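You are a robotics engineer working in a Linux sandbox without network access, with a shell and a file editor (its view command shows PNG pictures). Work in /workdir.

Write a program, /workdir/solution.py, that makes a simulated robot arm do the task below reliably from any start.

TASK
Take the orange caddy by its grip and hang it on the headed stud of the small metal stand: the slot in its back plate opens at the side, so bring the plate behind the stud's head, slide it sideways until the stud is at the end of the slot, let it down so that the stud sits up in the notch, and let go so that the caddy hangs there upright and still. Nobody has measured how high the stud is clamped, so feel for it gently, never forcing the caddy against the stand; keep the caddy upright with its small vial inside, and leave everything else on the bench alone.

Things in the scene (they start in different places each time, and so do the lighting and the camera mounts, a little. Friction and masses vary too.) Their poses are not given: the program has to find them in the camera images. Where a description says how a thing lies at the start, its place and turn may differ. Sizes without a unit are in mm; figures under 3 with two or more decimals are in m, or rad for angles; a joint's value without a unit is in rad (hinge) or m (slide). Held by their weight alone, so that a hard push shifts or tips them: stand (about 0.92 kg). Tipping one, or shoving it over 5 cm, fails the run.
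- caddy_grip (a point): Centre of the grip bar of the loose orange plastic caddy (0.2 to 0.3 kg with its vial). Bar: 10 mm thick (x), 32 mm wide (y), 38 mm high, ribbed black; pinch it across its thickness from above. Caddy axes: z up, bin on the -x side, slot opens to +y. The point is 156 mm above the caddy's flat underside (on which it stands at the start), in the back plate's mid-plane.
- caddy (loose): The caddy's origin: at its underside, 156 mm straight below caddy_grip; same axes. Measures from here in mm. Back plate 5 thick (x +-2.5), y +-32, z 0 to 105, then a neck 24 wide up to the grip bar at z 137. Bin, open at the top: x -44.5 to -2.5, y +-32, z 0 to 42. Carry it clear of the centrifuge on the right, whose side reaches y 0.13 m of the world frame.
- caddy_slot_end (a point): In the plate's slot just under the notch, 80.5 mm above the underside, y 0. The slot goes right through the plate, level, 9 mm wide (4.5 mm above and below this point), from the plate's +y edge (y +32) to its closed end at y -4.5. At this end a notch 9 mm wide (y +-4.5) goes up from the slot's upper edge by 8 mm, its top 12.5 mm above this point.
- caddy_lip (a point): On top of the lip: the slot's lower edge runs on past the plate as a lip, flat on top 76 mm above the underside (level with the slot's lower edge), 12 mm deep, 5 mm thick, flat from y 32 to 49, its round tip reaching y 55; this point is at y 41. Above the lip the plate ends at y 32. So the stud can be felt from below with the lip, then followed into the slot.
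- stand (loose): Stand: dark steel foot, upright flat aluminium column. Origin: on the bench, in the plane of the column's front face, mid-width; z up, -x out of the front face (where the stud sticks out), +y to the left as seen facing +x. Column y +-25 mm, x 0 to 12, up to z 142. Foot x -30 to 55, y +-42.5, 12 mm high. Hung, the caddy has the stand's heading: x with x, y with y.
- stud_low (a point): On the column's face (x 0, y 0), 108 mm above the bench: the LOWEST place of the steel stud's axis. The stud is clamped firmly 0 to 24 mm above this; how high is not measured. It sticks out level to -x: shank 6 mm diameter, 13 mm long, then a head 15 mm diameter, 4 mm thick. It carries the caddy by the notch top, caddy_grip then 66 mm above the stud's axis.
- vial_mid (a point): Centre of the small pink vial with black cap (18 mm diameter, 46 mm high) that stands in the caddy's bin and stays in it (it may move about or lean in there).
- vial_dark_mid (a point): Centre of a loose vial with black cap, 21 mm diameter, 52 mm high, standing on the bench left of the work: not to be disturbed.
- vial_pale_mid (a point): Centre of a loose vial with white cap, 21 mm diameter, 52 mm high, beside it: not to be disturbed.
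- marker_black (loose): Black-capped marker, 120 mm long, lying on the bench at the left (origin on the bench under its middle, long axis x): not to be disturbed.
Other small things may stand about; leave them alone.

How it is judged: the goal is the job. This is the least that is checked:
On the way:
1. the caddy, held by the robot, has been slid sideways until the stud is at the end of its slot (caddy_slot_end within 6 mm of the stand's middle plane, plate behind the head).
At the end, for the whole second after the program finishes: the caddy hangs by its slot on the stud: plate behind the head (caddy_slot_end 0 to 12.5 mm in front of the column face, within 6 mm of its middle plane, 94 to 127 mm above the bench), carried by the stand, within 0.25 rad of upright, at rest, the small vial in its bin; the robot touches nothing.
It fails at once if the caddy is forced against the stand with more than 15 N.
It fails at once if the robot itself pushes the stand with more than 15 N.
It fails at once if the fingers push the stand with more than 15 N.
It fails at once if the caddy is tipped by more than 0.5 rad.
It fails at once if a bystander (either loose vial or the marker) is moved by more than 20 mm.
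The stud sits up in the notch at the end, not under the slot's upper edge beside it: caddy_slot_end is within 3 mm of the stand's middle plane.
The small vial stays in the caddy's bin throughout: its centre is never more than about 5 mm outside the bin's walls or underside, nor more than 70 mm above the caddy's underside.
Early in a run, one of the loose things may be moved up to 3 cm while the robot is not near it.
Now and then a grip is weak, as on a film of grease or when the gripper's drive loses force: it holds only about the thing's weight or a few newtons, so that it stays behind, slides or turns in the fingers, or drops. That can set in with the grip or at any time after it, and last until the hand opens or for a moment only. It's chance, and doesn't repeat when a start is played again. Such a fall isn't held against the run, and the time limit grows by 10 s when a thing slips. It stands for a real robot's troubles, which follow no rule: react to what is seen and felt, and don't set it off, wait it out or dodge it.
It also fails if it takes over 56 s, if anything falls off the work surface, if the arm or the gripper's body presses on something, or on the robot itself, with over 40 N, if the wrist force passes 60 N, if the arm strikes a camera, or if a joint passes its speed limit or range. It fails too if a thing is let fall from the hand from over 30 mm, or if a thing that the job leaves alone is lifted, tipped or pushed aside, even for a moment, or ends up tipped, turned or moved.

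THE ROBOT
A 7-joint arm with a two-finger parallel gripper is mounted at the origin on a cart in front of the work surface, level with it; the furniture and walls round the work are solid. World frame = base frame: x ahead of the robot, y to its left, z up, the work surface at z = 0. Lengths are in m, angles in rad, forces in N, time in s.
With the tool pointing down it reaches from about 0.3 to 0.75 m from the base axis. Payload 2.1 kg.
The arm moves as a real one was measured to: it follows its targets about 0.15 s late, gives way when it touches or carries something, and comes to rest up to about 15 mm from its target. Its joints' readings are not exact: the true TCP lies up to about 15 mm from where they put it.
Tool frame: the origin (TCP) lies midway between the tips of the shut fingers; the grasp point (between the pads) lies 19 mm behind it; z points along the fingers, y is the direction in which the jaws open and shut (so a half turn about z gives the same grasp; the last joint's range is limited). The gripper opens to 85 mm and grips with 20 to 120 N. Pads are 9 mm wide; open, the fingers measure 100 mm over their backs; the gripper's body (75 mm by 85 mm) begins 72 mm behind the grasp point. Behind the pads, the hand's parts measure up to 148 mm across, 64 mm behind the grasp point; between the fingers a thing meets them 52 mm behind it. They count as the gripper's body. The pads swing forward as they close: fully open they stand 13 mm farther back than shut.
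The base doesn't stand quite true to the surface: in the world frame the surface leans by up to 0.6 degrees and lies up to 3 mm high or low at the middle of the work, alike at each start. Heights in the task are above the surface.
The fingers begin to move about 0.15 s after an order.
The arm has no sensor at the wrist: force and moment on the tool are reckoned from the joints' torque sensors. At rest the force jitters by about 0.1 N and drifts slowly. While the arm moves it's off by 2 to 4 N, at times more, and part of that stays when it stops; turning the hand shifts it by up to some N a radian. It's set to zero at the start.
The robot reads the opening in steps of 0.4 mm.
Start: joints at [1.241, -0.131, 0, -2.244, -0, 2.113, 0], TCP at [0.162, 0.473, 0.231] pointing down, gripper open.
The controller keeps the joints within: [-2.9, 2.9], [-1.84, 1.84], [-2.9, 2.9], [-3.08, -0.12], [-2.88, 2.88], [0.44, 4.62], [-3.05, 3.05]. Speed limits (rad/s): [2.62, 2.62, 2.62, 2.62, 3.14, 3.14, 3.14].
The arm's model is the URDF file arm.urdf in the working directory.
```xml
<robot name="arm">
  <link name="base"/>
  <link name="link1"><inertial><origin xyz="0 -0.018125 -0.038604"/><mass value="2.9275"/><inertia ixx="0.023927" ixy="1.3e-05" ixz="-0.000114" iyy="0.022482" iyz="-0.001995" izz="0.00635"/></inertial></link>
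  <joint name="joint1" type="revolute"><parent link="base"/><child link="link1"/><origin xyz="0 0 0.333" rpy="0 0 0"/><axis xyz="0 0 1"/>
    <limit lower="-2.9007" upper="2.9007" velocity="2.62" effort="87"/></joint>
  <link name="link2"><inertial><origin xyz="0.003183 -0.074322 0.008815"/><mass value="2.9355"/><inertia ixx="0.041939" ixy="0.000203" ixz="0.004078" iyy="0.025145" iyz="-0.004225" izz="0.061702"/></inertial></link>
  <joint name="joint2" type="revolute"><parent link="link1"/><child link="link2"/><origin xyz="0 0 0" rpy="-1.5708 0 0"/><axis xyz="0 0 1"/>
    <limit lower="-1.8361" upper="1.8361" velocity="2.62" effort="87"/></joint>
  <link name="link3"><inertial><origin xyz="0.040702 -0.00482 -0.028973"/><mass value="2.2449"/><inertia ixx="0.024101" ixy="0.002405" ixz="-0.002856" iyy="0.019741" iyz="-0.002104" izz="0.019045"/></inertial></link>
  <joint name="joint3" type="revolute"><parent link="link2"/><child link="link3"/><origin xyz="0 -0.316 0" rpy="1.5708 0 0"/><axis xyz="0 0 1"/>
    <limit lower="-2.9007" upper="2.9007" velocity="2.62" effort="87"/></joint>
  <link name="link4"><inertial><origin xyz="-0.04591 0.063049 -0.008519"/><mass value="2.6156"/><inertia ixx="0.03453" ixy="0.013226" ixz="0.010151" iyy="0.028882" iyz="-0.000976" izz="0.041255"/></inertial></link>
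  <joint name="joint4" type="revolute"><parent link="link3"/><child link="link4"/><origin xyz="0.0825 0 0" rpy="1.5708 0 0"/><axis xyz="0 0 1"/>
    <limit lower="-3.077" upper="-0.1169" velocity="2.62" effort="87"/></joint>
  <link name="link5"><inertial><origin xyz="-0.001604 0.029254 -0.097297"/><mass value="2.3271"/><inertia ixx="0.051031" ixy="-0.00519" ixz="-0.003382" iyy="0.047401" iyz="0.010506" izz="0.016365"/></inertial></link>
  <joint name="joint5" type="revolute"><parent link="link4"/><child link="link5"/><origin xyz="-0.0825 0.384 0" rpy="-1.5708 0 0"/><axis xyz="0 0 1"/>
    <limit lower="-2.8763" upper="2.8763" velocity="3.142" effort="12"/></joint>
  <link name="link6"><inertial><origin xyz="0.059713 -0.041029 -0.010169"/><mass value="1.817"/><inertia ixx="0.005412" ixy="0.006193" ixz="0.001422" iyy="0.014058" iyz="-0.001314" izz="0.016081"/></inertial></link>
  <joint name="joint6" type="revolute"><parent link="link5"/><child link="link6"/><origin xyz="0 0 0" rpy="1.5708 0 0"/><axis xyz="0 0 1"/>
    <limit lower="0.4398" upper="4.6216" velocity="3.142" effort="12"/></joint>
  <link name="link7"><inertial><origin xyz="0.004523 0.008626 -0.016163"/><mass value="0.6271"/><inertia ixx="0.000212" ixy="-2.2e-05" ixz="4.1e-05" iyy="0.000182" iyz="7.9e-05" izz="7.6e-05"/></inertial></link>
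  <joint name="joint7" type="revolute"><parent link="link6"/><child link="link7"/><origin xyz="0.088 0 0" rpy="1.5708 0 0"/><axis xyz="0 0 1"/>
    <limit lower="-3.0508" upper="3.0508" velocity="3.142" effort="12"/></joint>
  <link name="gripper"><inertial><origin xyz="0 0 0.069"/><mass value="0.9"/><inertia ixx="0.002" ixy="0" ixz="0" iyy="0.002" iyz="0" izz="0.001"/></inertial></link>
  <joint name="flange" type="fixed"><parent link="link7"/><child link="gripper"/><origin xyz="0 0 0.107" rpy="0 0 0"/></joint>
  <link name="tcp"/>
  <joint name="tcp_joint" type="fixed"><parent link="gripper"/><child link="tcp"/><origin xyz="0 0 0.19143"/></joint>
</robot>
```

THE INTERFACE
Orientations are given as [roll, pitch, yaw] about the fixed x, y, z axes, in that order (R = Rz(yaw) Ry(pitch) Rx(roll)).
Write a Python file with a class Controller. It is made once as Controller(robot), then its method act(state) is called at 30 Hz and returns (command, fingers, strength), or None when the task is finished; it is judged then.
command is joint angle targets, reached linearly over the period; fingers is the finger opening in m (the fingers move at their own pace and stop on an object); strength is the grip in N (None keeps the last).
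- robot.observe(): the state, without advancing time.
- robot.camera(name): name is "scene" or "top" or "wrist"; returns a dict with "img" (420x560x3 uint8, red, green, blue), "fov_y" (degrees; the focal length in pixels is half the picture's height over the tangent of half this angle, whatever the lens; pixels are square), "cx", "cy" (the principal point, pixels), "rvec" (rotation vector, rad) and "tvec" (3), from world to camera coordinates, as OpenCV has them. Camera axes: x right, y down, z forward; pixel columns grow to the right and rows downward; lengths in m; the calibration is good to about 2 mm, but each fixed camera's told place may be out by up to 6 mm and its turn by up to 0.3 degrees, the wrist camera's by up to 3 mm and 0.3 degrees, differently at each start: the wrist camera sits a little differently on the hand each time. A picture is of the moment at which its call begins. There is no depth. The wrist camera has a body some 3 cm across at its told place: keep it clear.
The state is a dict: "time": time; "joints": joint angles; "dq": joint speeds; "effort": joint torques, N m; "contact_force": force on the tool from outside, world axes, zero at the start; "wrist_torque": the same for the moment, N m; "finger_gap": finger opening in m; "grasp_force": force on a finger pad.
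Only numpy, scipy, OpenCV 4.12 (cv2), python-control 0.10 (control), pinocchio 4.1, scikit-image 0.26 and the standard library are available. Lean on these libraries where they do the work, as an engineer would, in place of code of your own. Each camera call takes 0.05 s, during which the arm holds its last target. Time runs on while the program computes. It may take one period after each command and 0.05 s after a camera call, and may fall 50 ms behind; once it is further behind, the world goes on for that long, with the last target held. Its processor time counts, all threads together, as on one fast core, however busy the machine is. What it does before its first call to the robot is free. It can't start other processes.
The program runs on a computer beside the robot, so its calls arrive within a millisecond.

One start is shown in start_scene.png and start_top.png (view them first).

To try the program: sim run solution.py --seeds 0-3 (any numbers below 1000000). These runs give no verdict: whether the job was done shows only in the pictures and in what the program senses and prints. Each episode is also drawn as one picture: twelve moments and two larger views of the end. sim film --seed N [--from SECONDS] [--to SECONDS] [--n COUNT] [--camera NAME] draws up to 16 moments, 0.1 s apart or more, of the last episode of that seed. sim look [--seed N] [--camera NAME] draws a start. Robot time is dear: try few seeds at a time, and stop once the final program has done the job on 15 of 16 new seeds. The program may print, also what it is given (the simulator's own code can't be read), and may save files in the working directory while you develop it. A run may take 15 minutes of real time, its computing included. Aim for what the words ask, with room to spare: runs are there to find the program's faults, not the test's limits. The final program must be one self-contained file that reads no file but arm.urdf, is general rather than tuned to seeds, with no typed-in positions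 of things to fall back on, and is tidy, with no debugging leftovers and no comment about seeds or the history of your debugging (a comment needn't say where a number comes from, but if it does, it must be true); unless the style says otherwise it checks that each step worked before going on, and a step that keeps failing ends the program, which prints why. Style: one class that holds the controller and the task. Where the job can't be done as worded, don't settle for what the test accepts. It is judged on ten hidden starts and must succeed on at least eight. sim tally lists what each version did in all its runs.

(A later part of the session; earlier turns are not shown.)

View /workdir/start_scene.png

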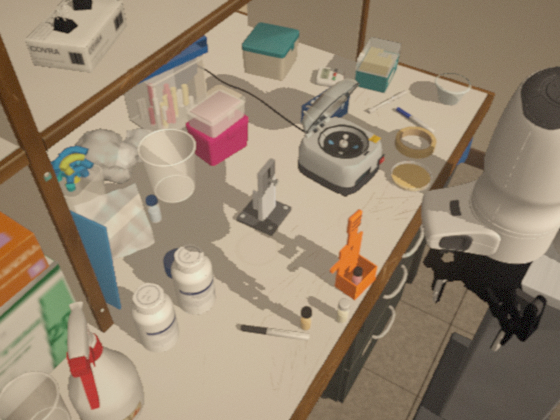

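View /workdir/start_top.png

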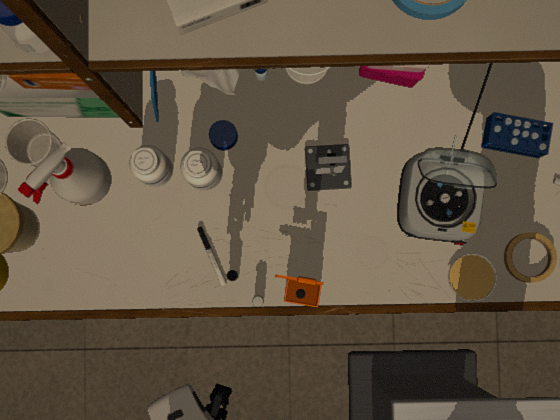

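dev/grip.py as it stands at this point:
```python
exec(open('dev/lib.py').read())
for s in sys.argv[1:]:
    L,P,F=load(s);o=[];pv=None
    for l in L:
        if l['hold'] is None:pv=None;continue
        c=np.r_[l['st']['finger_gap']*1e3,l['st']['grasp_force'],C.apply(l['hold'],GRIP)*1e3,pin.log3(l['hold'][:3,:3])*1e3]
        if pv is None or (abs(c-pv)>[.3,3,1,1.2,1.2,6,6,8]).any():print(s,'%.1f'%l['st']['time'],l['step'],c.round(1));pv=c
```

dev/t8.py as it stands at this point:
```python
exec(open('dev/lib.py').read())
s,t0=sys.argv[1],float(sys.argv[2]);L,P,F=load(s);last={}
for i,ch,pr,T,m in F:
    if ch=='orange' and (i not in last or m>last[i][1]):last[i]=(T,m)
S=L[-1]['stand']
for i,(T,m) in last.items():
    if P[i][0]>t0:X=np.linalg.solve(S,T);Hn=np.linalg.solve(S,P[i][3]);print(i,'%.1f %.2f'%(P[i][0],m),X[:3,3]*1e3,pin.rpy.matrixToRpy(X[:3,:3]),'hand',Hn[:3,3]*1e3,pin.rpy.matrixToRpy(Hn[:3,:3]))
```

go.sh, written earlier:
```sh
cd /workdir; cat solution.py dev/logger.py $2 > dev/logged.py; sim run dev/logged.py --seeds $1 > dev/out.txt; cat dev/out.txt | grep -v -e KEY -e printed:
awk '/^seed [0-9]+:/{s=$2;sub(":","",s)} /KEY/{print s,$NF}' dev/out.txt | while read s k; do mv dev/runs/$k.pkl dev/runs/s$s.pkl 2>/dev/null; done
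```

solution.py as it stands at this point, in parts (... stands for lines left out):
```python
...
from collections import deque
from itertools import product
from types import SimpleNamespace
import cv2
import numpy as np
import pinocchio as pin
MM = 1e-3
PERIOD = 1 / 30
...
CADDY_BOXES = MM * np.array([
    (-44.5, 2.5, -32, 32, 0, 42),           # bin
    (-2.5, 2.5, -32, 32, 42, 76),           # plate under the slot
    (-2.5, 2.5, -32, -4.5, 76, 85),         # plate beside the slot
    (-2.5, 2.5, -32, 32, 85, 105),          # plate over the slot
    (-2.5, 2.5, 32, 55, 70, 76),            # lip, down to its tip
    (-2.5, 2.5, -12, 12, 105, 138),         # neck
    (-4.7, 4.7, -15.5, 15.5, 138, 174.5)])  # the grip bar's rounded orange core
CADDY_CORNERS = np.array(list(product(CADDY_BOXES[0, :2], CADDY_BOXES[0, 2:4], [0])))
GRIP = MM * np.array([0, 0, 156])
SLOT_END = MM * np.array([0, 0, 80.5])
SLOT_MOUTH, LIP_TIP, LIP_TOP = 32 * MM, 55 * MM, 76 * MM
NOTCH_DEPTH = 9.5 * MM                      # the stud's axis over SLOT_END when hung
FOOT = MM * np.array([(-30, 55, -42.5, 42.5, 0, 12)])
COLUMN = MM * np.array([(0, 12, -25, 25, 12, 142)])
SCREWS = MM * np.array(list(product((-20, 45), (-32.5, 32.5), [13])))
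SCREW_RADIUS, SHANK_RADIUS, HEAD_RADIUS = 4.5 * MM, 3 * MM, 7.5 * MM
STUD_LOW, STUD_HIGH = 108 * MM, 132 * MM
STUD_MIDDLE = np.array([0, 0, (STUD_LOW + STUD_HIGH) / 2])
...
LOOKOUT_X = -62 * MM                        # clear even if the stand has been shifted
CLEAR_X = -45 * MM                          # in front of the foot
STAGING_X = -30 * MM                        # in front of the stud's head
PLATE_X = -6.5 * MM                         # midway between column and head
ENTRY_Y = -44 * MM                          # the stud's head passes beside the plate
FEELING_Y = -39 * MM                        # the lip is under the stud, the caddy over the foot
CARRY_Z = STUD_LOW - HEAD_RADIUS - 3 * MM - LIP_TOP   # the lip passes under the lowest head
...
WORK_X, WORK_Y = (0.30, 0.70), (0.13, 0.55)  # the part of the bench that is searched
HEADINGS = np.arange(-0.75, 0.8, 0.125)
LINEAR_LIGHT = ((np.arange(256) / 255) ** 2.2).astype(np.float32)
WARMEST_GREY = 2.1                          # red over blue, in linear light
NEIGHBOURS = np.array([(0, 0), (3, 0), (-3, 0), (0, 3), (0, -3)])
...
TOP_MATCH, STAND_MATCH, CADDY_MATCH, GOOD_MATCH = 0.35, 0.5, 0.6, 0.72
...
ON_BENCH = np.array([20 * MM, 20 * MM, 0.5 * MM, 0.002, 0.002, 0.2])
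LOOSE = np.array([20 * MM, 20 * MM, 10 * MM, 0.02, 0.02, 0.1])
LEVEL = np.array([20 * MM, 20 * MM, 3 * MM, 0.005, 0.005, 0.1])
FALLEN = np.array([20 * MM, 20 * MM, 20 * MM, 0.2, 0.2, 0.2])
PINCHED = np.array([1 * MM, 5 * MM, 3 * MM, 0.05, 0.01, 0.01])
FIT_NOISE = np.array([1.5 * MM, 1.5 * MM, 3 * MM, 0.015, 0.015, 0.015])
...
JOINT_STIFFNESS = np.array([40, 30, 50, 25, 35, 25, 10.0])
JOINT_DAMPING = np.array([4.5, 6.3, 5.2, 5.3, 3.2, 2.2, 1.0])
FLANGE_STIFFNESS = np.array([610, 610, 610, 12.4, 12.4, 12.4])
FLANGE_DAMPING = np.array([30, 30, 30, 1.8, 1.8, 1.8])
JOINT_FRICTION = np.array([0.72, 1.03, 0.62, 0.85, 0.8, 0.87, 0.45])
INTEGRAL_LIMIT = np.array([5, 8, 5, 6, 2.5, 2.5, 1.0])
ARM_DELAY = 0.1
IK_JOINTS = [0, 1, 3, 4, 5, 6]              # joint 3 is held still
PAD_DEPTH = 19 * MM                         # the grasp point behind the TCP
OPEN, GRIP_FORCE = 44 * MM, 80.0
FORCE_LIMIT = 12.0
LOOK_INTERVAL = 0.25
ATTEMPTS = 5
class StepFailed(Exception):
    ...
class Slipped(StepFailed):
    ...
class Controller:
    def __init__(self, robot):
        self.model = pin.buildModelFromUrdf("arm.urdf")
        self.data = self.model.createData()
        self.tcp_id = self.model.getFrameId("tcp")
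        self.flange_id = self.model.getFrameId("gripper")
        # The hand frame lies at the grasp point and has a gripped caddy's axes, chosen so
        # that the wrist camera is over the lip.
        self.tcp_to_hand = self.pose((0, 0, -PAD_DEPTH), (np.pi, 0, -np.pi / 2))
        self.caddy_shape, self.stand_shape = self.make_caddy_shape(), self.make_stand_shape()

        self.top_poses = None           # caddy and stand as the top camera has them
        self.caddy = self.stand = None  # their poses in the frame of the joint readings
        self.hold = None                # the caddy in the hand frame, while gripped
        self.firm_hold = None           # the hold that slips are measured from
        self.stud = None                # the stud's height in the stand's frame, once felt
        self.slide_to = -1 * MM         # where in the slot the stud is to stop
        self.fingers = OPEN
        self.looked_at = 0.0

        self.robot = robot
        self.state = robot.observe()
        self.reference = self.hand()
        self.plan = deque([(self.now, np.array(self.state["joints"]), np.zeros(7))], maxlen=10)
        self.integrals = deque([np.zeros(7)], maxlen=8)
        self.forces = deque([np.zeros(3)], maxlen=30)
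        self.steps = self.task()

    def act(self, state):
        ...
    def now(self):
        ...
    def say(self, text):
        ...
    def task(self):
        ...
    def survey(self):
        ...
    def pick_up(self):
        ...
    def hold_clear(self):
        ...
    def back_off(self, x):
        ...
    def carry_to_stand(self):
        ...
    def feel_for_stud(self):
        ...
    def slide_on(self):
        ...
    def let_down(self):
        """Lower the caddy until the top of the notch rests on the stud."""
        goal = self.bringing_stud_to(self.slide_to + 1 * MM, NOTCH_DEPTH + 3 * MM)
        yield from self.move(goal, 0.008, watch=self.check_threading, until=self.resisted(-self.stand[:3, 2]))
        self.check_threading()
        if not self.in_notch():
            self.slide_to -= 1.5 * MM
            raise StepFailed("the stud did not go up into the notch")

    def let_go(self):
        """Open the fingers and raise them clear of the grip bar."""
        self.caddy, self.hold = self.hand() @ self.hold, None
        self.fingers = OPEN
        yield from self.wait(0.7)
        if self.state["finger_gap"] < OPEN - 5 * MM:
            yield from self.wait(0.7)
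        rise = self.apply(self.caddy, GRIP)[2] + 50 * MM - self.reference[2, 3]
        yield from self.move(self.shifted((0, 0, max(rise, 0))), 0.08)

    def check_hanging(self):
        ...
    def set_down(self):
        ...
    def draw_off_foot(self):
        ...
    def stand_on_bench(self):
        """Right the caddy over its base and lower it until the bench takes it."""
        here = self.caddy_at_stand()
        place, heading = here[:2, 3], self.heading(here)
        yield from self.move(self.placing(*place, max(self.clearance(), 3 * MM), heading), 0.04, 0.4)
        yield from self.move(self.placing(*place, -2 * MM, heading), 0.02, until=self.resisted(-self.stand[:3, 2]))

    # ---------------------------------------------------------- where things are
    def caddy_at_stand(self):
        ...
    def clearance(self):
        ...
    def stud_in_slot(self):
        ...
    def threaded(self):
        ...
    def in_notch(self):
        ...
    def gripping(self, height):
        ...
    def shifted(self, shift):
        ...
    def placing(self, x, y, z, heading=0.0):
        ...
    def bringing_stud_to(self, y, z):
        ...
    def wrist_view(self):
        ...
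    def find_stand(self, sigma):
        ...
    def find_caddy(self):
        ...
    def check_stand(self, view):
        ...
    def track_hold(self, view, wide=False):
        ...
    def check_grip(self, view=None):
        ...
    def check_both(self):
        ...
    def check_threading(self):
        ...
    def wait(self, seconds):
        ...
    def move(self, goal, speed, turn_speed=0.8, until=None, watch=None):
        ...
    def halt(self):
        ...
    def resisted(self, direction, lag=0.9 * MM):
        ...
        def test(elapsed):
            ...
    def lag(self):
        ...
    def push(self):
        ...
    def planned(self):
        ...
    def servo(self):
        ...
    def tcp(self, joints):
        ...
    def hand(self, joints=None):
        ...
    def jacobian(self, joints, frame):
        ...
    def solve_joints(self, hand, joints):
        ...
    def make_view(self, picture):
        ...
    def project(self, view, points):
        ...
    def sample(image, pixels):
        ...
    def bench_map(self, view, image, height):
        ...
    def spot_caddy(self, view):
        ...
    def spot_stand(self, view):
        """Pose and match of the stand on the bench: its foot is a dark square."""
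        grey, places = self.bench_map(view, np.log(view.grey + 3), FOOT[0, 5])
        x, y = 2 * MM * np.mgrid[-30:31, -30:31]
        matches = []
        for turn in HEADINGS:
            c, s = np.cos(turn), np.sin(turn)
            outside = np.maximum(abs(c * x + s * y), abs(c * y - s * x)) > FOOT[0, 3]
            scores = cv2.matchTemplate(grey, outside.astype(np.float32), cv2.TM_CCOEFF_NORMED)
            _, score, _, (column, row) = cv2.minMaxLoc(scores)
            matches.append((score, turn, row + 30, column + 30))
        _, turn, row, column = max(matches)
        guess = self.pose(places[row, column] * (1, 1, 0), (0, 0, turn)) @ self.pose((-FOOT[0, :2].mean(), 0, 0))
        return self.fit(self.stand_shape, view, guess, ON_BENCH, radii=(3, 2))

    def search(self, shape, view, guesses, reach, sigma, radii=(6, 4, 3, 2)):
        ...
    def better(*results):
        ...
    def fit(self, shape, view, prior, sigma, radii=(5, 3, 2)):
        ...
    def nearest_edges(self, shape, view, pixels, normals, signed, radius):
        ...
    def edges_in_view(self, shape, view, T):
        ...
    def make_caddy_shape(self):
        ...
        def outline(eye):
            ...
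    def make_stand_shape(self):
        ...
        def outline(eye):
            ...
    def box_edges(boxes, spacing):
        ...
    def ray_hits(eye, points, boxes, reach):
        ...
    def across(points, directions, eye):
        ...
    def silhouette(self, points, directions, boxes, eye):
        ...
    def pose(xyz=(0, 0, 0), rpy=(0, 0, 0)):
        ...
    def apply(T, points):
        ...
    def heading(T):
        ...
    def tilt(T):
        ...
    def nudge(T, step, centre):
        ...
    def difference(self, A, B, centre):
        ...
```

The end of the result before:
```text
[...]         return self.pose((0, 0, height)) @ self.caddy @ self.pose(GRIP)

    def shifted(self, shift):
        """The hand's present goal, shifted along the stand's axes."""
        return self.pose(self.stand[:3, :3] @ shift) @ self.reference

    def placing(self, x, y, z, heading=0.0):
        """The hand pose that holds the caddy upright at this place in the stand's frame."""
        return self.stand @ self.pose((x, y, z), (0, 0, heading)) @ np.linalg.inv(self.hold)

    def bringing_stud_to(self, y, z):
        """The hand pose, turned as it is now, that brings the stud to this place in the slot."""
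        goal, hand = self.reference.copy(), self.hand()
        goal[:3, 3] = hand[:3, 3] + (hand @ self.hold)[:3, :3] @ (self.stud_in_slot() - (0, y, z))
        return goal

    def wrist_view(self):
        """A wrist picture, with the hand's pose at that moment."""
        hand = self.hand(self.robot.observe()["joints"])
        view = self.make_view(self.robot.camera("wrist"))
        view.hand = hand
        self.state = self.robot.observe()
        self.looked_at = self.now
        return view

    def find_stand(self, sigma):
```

```bash
cd /workdir; python - <<'E'
s=open('solution.py').read()
def R(a,b,n=1):
    global s
    assert s.count(a)==n,a
    s=s.replace(a,b)
R('''        self.caddy, self.hold = self.hand() @ self.hold, None
        self.fingers = OPEN
        yield from self.wait(0.7)
        if self.state["finger_gap"] < OPEN - 5 * MM:
            yield from self.wait(0.7)
''','''        self.fingers = OPEN
        for _ in range(3):
            yield from self.wait(0.7)
            if self.state["finger_gap"] > OPEN - 5 * MM:
                break
        else:
            raise StepFailed("the fingers do not open")
        self.caddy, self.hold = self.hand() @ self.hold, None
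''')
R('''< 0.008:
                break
''','''< 0.008:
                break
        else:
            raise StepFailed("the caddy does not come to rest")
''')
R('''0.02, until=self.resisted(-self.stand[:3, 2]))

''','''0.02,
                             until=self.resisted(-self.stand[:3, 2]))

''')
R('''        guess = self.pose(places[row, column] * (1, 1, 0), (0, 0, turn)) @ self.pose((-FOOT[0, :2].mean(), 0, 0))
''','''        foot = self.pose(places[row, column] * (1, 1, 0), (0, 0, turn))
        guess = foot @ self.pose((-FOOT[0, :2].mean(), 0, 0))
''')
open('solution.py','w').write(s)
E
sim run solution.py --seeds 100-107
```

```text
seed 100: ran (28.02 s, 0.27 s of it while the program computed)
  peaks (forces smoothed over 0.04 s; joint_speed as a share of its limit): {'wrist_N': 5.46, 'joint_speed': 0.5}
  printed:
    17.6 s: felt the stud 123 mm above the bench
    26.7 s: the caddy hangs on the stud
seed 101: ran (27.81 s, 0.24 s of it while the program computed)
  peaks (forces smoothed over 0.04 s; joint_speed as a share of its limit): {'wrist_N': 5.46, 'joint_speed': 0.47}
  printed:
    17.5 s: felt the stud 121 mm above the bench
    26.5 s: the caddy hangs on the stud
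seed 102: ran (35.05 s, 0.2 s of it while the program computed)
  peaks (forces smoothed over 0.04 s; joint_speed as a share of its limit): {'wrist_N': 5.62, 'joint_speed': 0.46}
  printed:
    8.0 s: the caddy has slid in the fingers
    24.7 s: felt the stud 127 mm above the bench
    33.8 s: the caddy hangs on the stud
seed 103: ran (27.83 s, 0.22 s of it while the program computed)
  peaks (forces smoothed over 0.04 s; joint_speed as a share of its limit): {'wrist_N': 4.61, 'joint_speed': 0.39}
  printed:
    17.6 s: felt the stud 119 mm above the bench
    26.5 s: the caddy hangs on the stud
seed 104: ran (35.81 s, 0.31 s of it while the program computed)
  peaks (forces smoothed over 0.04 s; joint_speed as a share of its limit): {'wrist_N': 4.71, 'joint_speed': 0.49}
  printed:
    8.1 s: the caddy has slid in the fingers
    25.5 s: felt the stud 128 mm above the bench
    34.5 s: the caddy hangs on the stud
seed 105: ran (27.37 s, 0.21 s of it while the program computed)
  peaks (forces smoothed over 0.04 s; joint_speed as a share of its limit): {'wrist_N': 6.13, 'joint_speed': 0.47}
  printed:
    17.1 s: felt the stud 113 mm above the bench
    26.1 s: the caddy hangs on the stud
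seed 106: ran (40.6 s, 0.18 s of it while the program computed)
  peaks (forces smoothed over 0.04 s; joint_speed as a share of its limit): {'wrist_N': 5.31, 'joint_speed': 0.48}
  printed:
    11.7 s: the caddy has slid in the fingers
    30.3 s: felt the stud 134 mm above the bench
    39.3 s: the caddy hangs on the stud
seed 107: ran (25.8 s, 0.2 s of it while the program computed)
  peaks (forces smoothed over 0.04 s; joint_speed as a share of its limit): {'wrist_N': 5.41, 'joint_speed': 0.41}
  printed:
    15.5 s: felt the stud 110 mm above the bench
    24.5 s: the caddy hangs on the stud
seed 100 drawn, picture: /workdir/pics/film_57_100.png
seed 101 drawn, picture: /workdir/pics/film_57_101.png
seed 102 drawn, picture: /workdir/pics/film_57_102.png
seed 103 drawn, picture: /workdir/pics/film_57_103.png
seed 104 drawn, picture: /workdir/pics/film_57_104.png
seed 105 drawn, picture: /workdir/pics/film_57_105.png
seed 106 drawn, picture: /workdir/pics/film_57_106.png
seed 107 drawn, picture: /workdir/pics/film_57_107.png
8 run
```

View /workdir/pics/film_57_106.png

```bash
cd /workdir; sim run solution.py --seeds 108-115 | grep -v printed:
```

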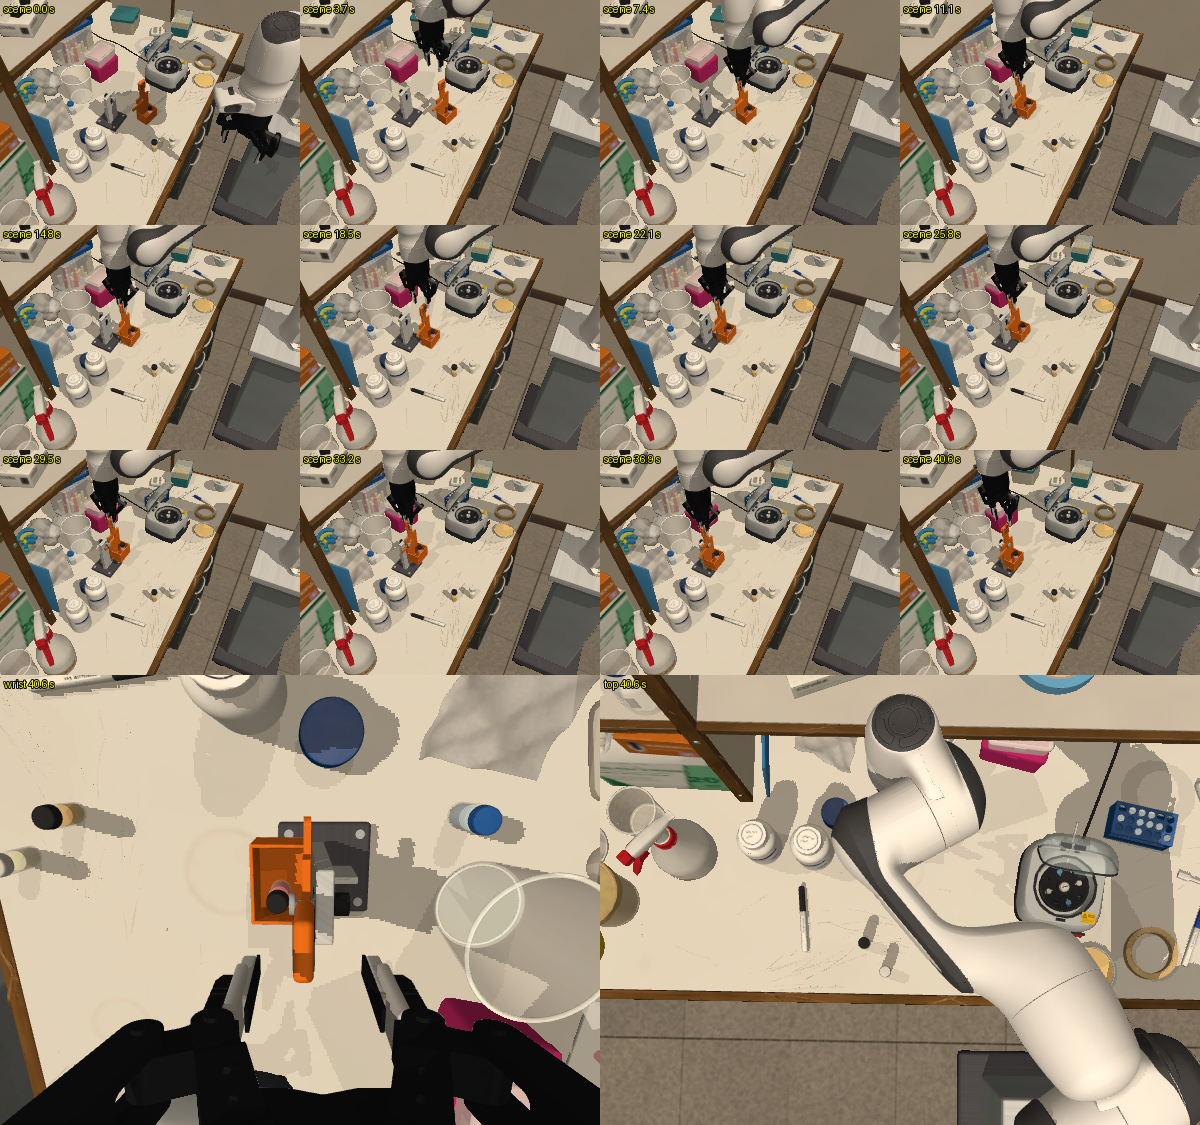

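```text
seed 108: ran (28.02 s, 0.22 s of it while the program computed)
  peaks (forces smoothed over 0.04 s; joint_speed as a share of its limit): {'wrist_N': 4.96, 'joint_speed': 0.48}
    17.7 s: felt the stud 119 mm above the bench
    26.7 s: the caddy hangs on the stud
seed 109: ran (27.77 s, 0.23 s of it while the program computed)
  peaks (forces smoothed over 0.04 s; joint_speed as a share of its limit): {'wrist_N': 5.64, 'joint_speed': 0.48}
    17.5 s: felt the stud 126 mm above the bench
    26.5 s: the caddy hangs on the stud
seed 110: ran (32.25 s, 0.27 s of it while the program computed)
  peaks (forces smoothed over 0.04 s; joint_speed as a share of its limit): {'wrist_N': 5.64, 'joint_speed': 0.48}
    7.8 s: the caddy has slid in the fingers
    21.9 s: felt the stud 110 mm above the bench
    30.9 s: the caddy hangs on the stud
seed 111: ran (25.49 s, 0.24 s of it while the program computed)
  peaks (forces smoothed over 0.04 s; joint_speed as a share of its limit): {'wrist_N': 5.3, 'joint_speed': 0.44}
    15.2 s: felt the stud 113 mm above the bench
    24.2 s: the caddy hangs on the stud
seed 112: ran (29.46 s, 0.21 s of it while the program computed)
  peaks (forces smoothed over 0.04 s; joint_speed as a share of its limit): {'wrist_N': 4.94, 'joint_speed': 0.5}
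    19.1 s: felt the stud 133 mm above the bench
    28.2 s: the caddy hangs on the stud
seed 113: ran (27.84 s, 0.11 s of it while the program computed)
  peaks (forces smoothed over 0.04 s; joint_speed as a share of its limit): {'wrist_N': 5.78, 'joint_speed': 0.41}
    17.5 s: felt the stud 116 mm above the bench
    26.5 s: the caddy hangs on the stud
seed 114: ran (50.47 s, 0.25 s of it while the program computed)
  peaks (forces smoothed over 0.04 s; joint_speed as a share of its limit): {'wrist_N': 10.31, 'joint_speed': 0.37}
    11.3 s: the caddy has slid in the fingers
    20.6 s: the caddy has slid in the fingers
    28.4 s: the caddy has slid in the fingers
    38.7 s: the caddy has slid in the fingers
    48.9 s: the caddy has slid in the fingers
    49.2 s: giving up after 5 attempts: the caddy has slid in the fingers
seed 115: ran (27.33 s, 0.25 s of it while the program computed)
  peaks (forces smoothed over 0.04 s; joint_speed as a share of its limit): {'wrist_N': 5.38, 'joint_speed': 0.42}
    17.0 s: felt the stud 122 mm above the bench
    26.0 s: the caddy hangs on the stud
seed 108 drawn, picture: /workdir/pics/film_65_108.png
seed 109 drawn, picture: /workdir/pics/film_65_109.png
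seed 110 drawn, picture: /workdir/pics/film_65_110.png
seed 111 drawn, picture: /workdir/pics/film_65_111.png
seed 112 drawn, picture: /workdir/pics/film_65_112.png
seed 113 drawn, picture: /workdir/pics/film_65_113.png
seed 114 drawn, picture: /workdir/pics/film_65_114.png
seed 115 drawn, picture: /workdir/pics/film_65_115.png
8 run
```

```bash
cd /workdir; cp pics/film_65_114.png dev/f114.png; cat > dev/short.py <<'E'
B2=Controller
class Controller(B2):
    def set_down(s):
        s.n=getattr(s,'n',0)+1
        if s.n>1: s.steps=iter(());yield
        yield from super().set_down()
E
sim film --seed 102 --from 7 --to 8.4 --n 8 --camera wrist; bash dev/go.sh 114 dev/short.py; python dev/grip.py 114; python dev/t8.py 114 6
```

View /workdir/dev/f114.png

```text
picture: /workdir/pics/part_4_102.png
seed 114: ran (23.19 s, 0.44 s of it while the program computed)
  peaks (forces smoothed over 0.04 s; joint_speed as a share of its limit): {'wrist_N': 10.25, 'joint_speed': 0.37}
    11.3 s: the caddy has slid in the fingers
    21.4 s: the caddy has slid in the fingers
seed 114 drawn, picture: /workdir/pics/film_66_114.png
1 run
114 7.2 carry_to_stand [ 7.9 78.4  1.4 -0.8 -1.7  3.4  2.2 -1.3]
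114 11.3 wait [  7.9  82.    1.5   0.2  -1.3  33.5   0.5 -50.6]
114 11.5 wait [  7.9  78.7   1.5   0.2  -1.3  33.5   0.5 -50.6]
114 11.6 set_down [  7.9  78.7   1.5  -0.   -1.6  39.9  -1.3 -37.7]
114 14.9 set_down [  7.9  81.8   1.6  -0.2  -1.8  45.2  -2.7 -39.5]
114 15.0 set_down [  9.5  25.8   1.6  -0.2  -1.8  45.2  -2.7 -39.5]
114 15.1 set_down [ 13.8   0.    1.6  -0.2  -1.8  45.2  -2.7 -39.5]
114 15.1 set_down [ 19.    0.    1.6  -0.2  -1.8  45.2  -2.7 -39.5]
114 15.1 set_down [ 23.7   0.    1.6  -0.2  -1.8  45.2  -2.7 -39.5]
114 15.2 set_down [ 28.8   0.    1.6  -0.2  -1.8  45.2  -2.7 -39.5]
114 15.2 set_down [ 34.    0.    1.6  -0.2  -1.8  45.2  -2.7 -39.5]
114 15.2 set_down [ 38.7   0.    1.6  -0.2  -1.8  45.2  -2.7 -39.5]
114 15.3 set_down [ 43.1   0.    1.6  -0.2  -1.8  45.2  -2.7 -39.5]
114 15.3 set_down [ 43.8   0.    1.6  -0.2  -1.8  45.2  -2.7 -39.5]
114 19.8 carry_to_stand [ 7.9 78.5  1.4 -0.1 -1.3 -0.3  2.3  0.1]
114 21.0 carry_to_stand [ 7.9 78.2  1.4  0.1 -1.   9.5  1.7 -7.6]
114 21.4 wait [  7.9  82.8   1.5   0.8  -0.7  40.7   0.4 -59.5]
114 21.5 wait [  7.9  79.8   1.5   0.8  -0.7  40.7   0.4 -59.5]
4 7.2 0.89 [-65.32 124.01   0.7 ] [ 0.01 -0.01 -0.08] hand [-67.65 124.04 158.39] [ 0.   -0.01 -0.07]
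5 7.5 0.90 [-65.35 124.1    0.8 ] [ 0.01 -0.   -0.07] hand [-67.61 124.01 158.51] [ 0.   -0.01 -0.07]
6 7.8 0.87 [-64.57 124.92  13.84] [ 0.   -0.   -0.07] hand [-66.15 125.13 171.02] [-0.   -0.   -0.07]
7 8.1 0.88 [-66.28 123.79  21.94] [ 0.    0.   -0.07] hand [-67.27 124.57 179.64] [-0.    0.   -0.07]
8 8.5 0.87 [-65.81 120.6   21.36] [-0.    0.   -0.08] hand [-66.62 121.46 178.97] [-0.    0.   -0.07]
9 8.8 0.89 [-63.68  94.1   21.35] [ 0.    0.   -0.05] hand [-64.63  94.99 179.03] [-0.    0.   -0.05]
10 9.1 0.90 [-62.72  66.93  21.97] [ 0.    0.   -0.02] hand [-64.1   67.77 179.7 ] [-0.   -0.   -0.02]
11 9.4 0.89 [-60.44  41.25  21.83] [-0. -0. -0.] hand [-62.    42.19 179.59] [-0. -0. -0.]
13 9.9 0.88 [-60.47  37.27  22.22] [-0. -0.  0.] hand [-61.99  38.13 179.84] [-0. -0.  0.]
14 10.3 0.90 [-55.94  22.26  21.81] [-0.  0. -0.] hand [-57.41  23.32 179.63] [-0.01 -0.   -0.  ]
15 10.6 0.89 [-48.92   6.63  21.29] [-0. -0.  0.] hand [-50.47   7.43 178.92] [-0. -0.  0.]
16 10.9 0.91 [-41.03 -10.54  21.21] [ 0.01 -0.   -0.01] hand [-42.88 -11.04 178.36] [-0. -0. -0.]
17 11.2 0.90 [-33.35 -14.52  21.67] [ 0.04 -0.   -0.06] hand [-35.98 -21.17 178.8 ] [ 0.01 -0.01 -0.01]
18 11.6 0.91 [-31.55 -12.06  21.06] [ 0.05 -0.01 -0.04] hand [-34.54 -19.78 178.46] [ 0.01 -0.01 -0.  ]
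19 11.9 0.91 [-30.49 -13.51  21.3 ] [ 0.04 -0.01 -0.04] hand [-33.94 -20.17 178.54] [ 0.   -0.01 -0.  ]
20 12.2 0.91 [-30.69 -14.15  19.97] [ 0.   -0.   -0.04] hand [-32.6  -14.19 177.58] [-0.04  0.   -0.  ]
21 12.3 0.91 [-30.96 -14.1   19.67] [ 0.   -0.   -0.04] hand [-32.65 -14.02 177.35] [-0.04  0.   -0.  ]
22 12.6 0.91 [-33.2  -13.67  19.54] [ 0.    0.   -0.04] hand [-34.56 -13.82 177.07] [-0.04  0.   -0.  ]
23 12.9 0.91 [-46.1  -11.03  20.09] [ 0.01 -0.   -0.04] hand [-47.8  -12.18 177.83] [-0.04  0.   -0.  ]
24 16.7 0.92 [-45.54 -12.32   0.45] [-0.   -0.01 -0.08] hand [-48.18 -11.68 206.25] [-0.05  0.   -0.  ]
25 17.6 0.96 [-45.86 -12.16   0.6 ] [-0.   -0.01 -0.08] hand [-45.34 -11.45 201.43] [-0.   -0.01 -0.08]
26 19.7 0.89 [-44.44 -12.21  -0.21] [-0.   -0.01 -0.08] hand [-46.66 -11.87 157.12] [-0.   -0.01 -0.08]
27 20.0 0.89 [-44.35 -12.12  -0.24] [ 0.   -0.   -0.07] hand [-46.59 -11.94 157.27] [-0.   -0.01 -0.08]
28 20.3 0.90 [-43.57 -12.73  12.2 ] [ 0.   -0.   -0.08] hand [-45.2  -12.74 169.28] [-0.   -0.   -0.08]
29 20.6 0.91 [-45.02 -12.63  20.46] [ 0.    0.   -0.08] hand [-46.27 -12.95 177.8 ] [ 0.   -0.   -0.08]
31 21.0 0.92 [-44.07 -13.15  20.32] [ 0.01  0.   -0.08] hand [-45.38 -14.92 177.3 ] [ 0.   -0.   -0.07]
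32 21.3 0.88 [-33.48 -15.69  22.65] [ 0.05 -0.   -0.09] hand [-36.47 -24.14 179.1 ] [ 0.01 -0.01 -0.03]
```

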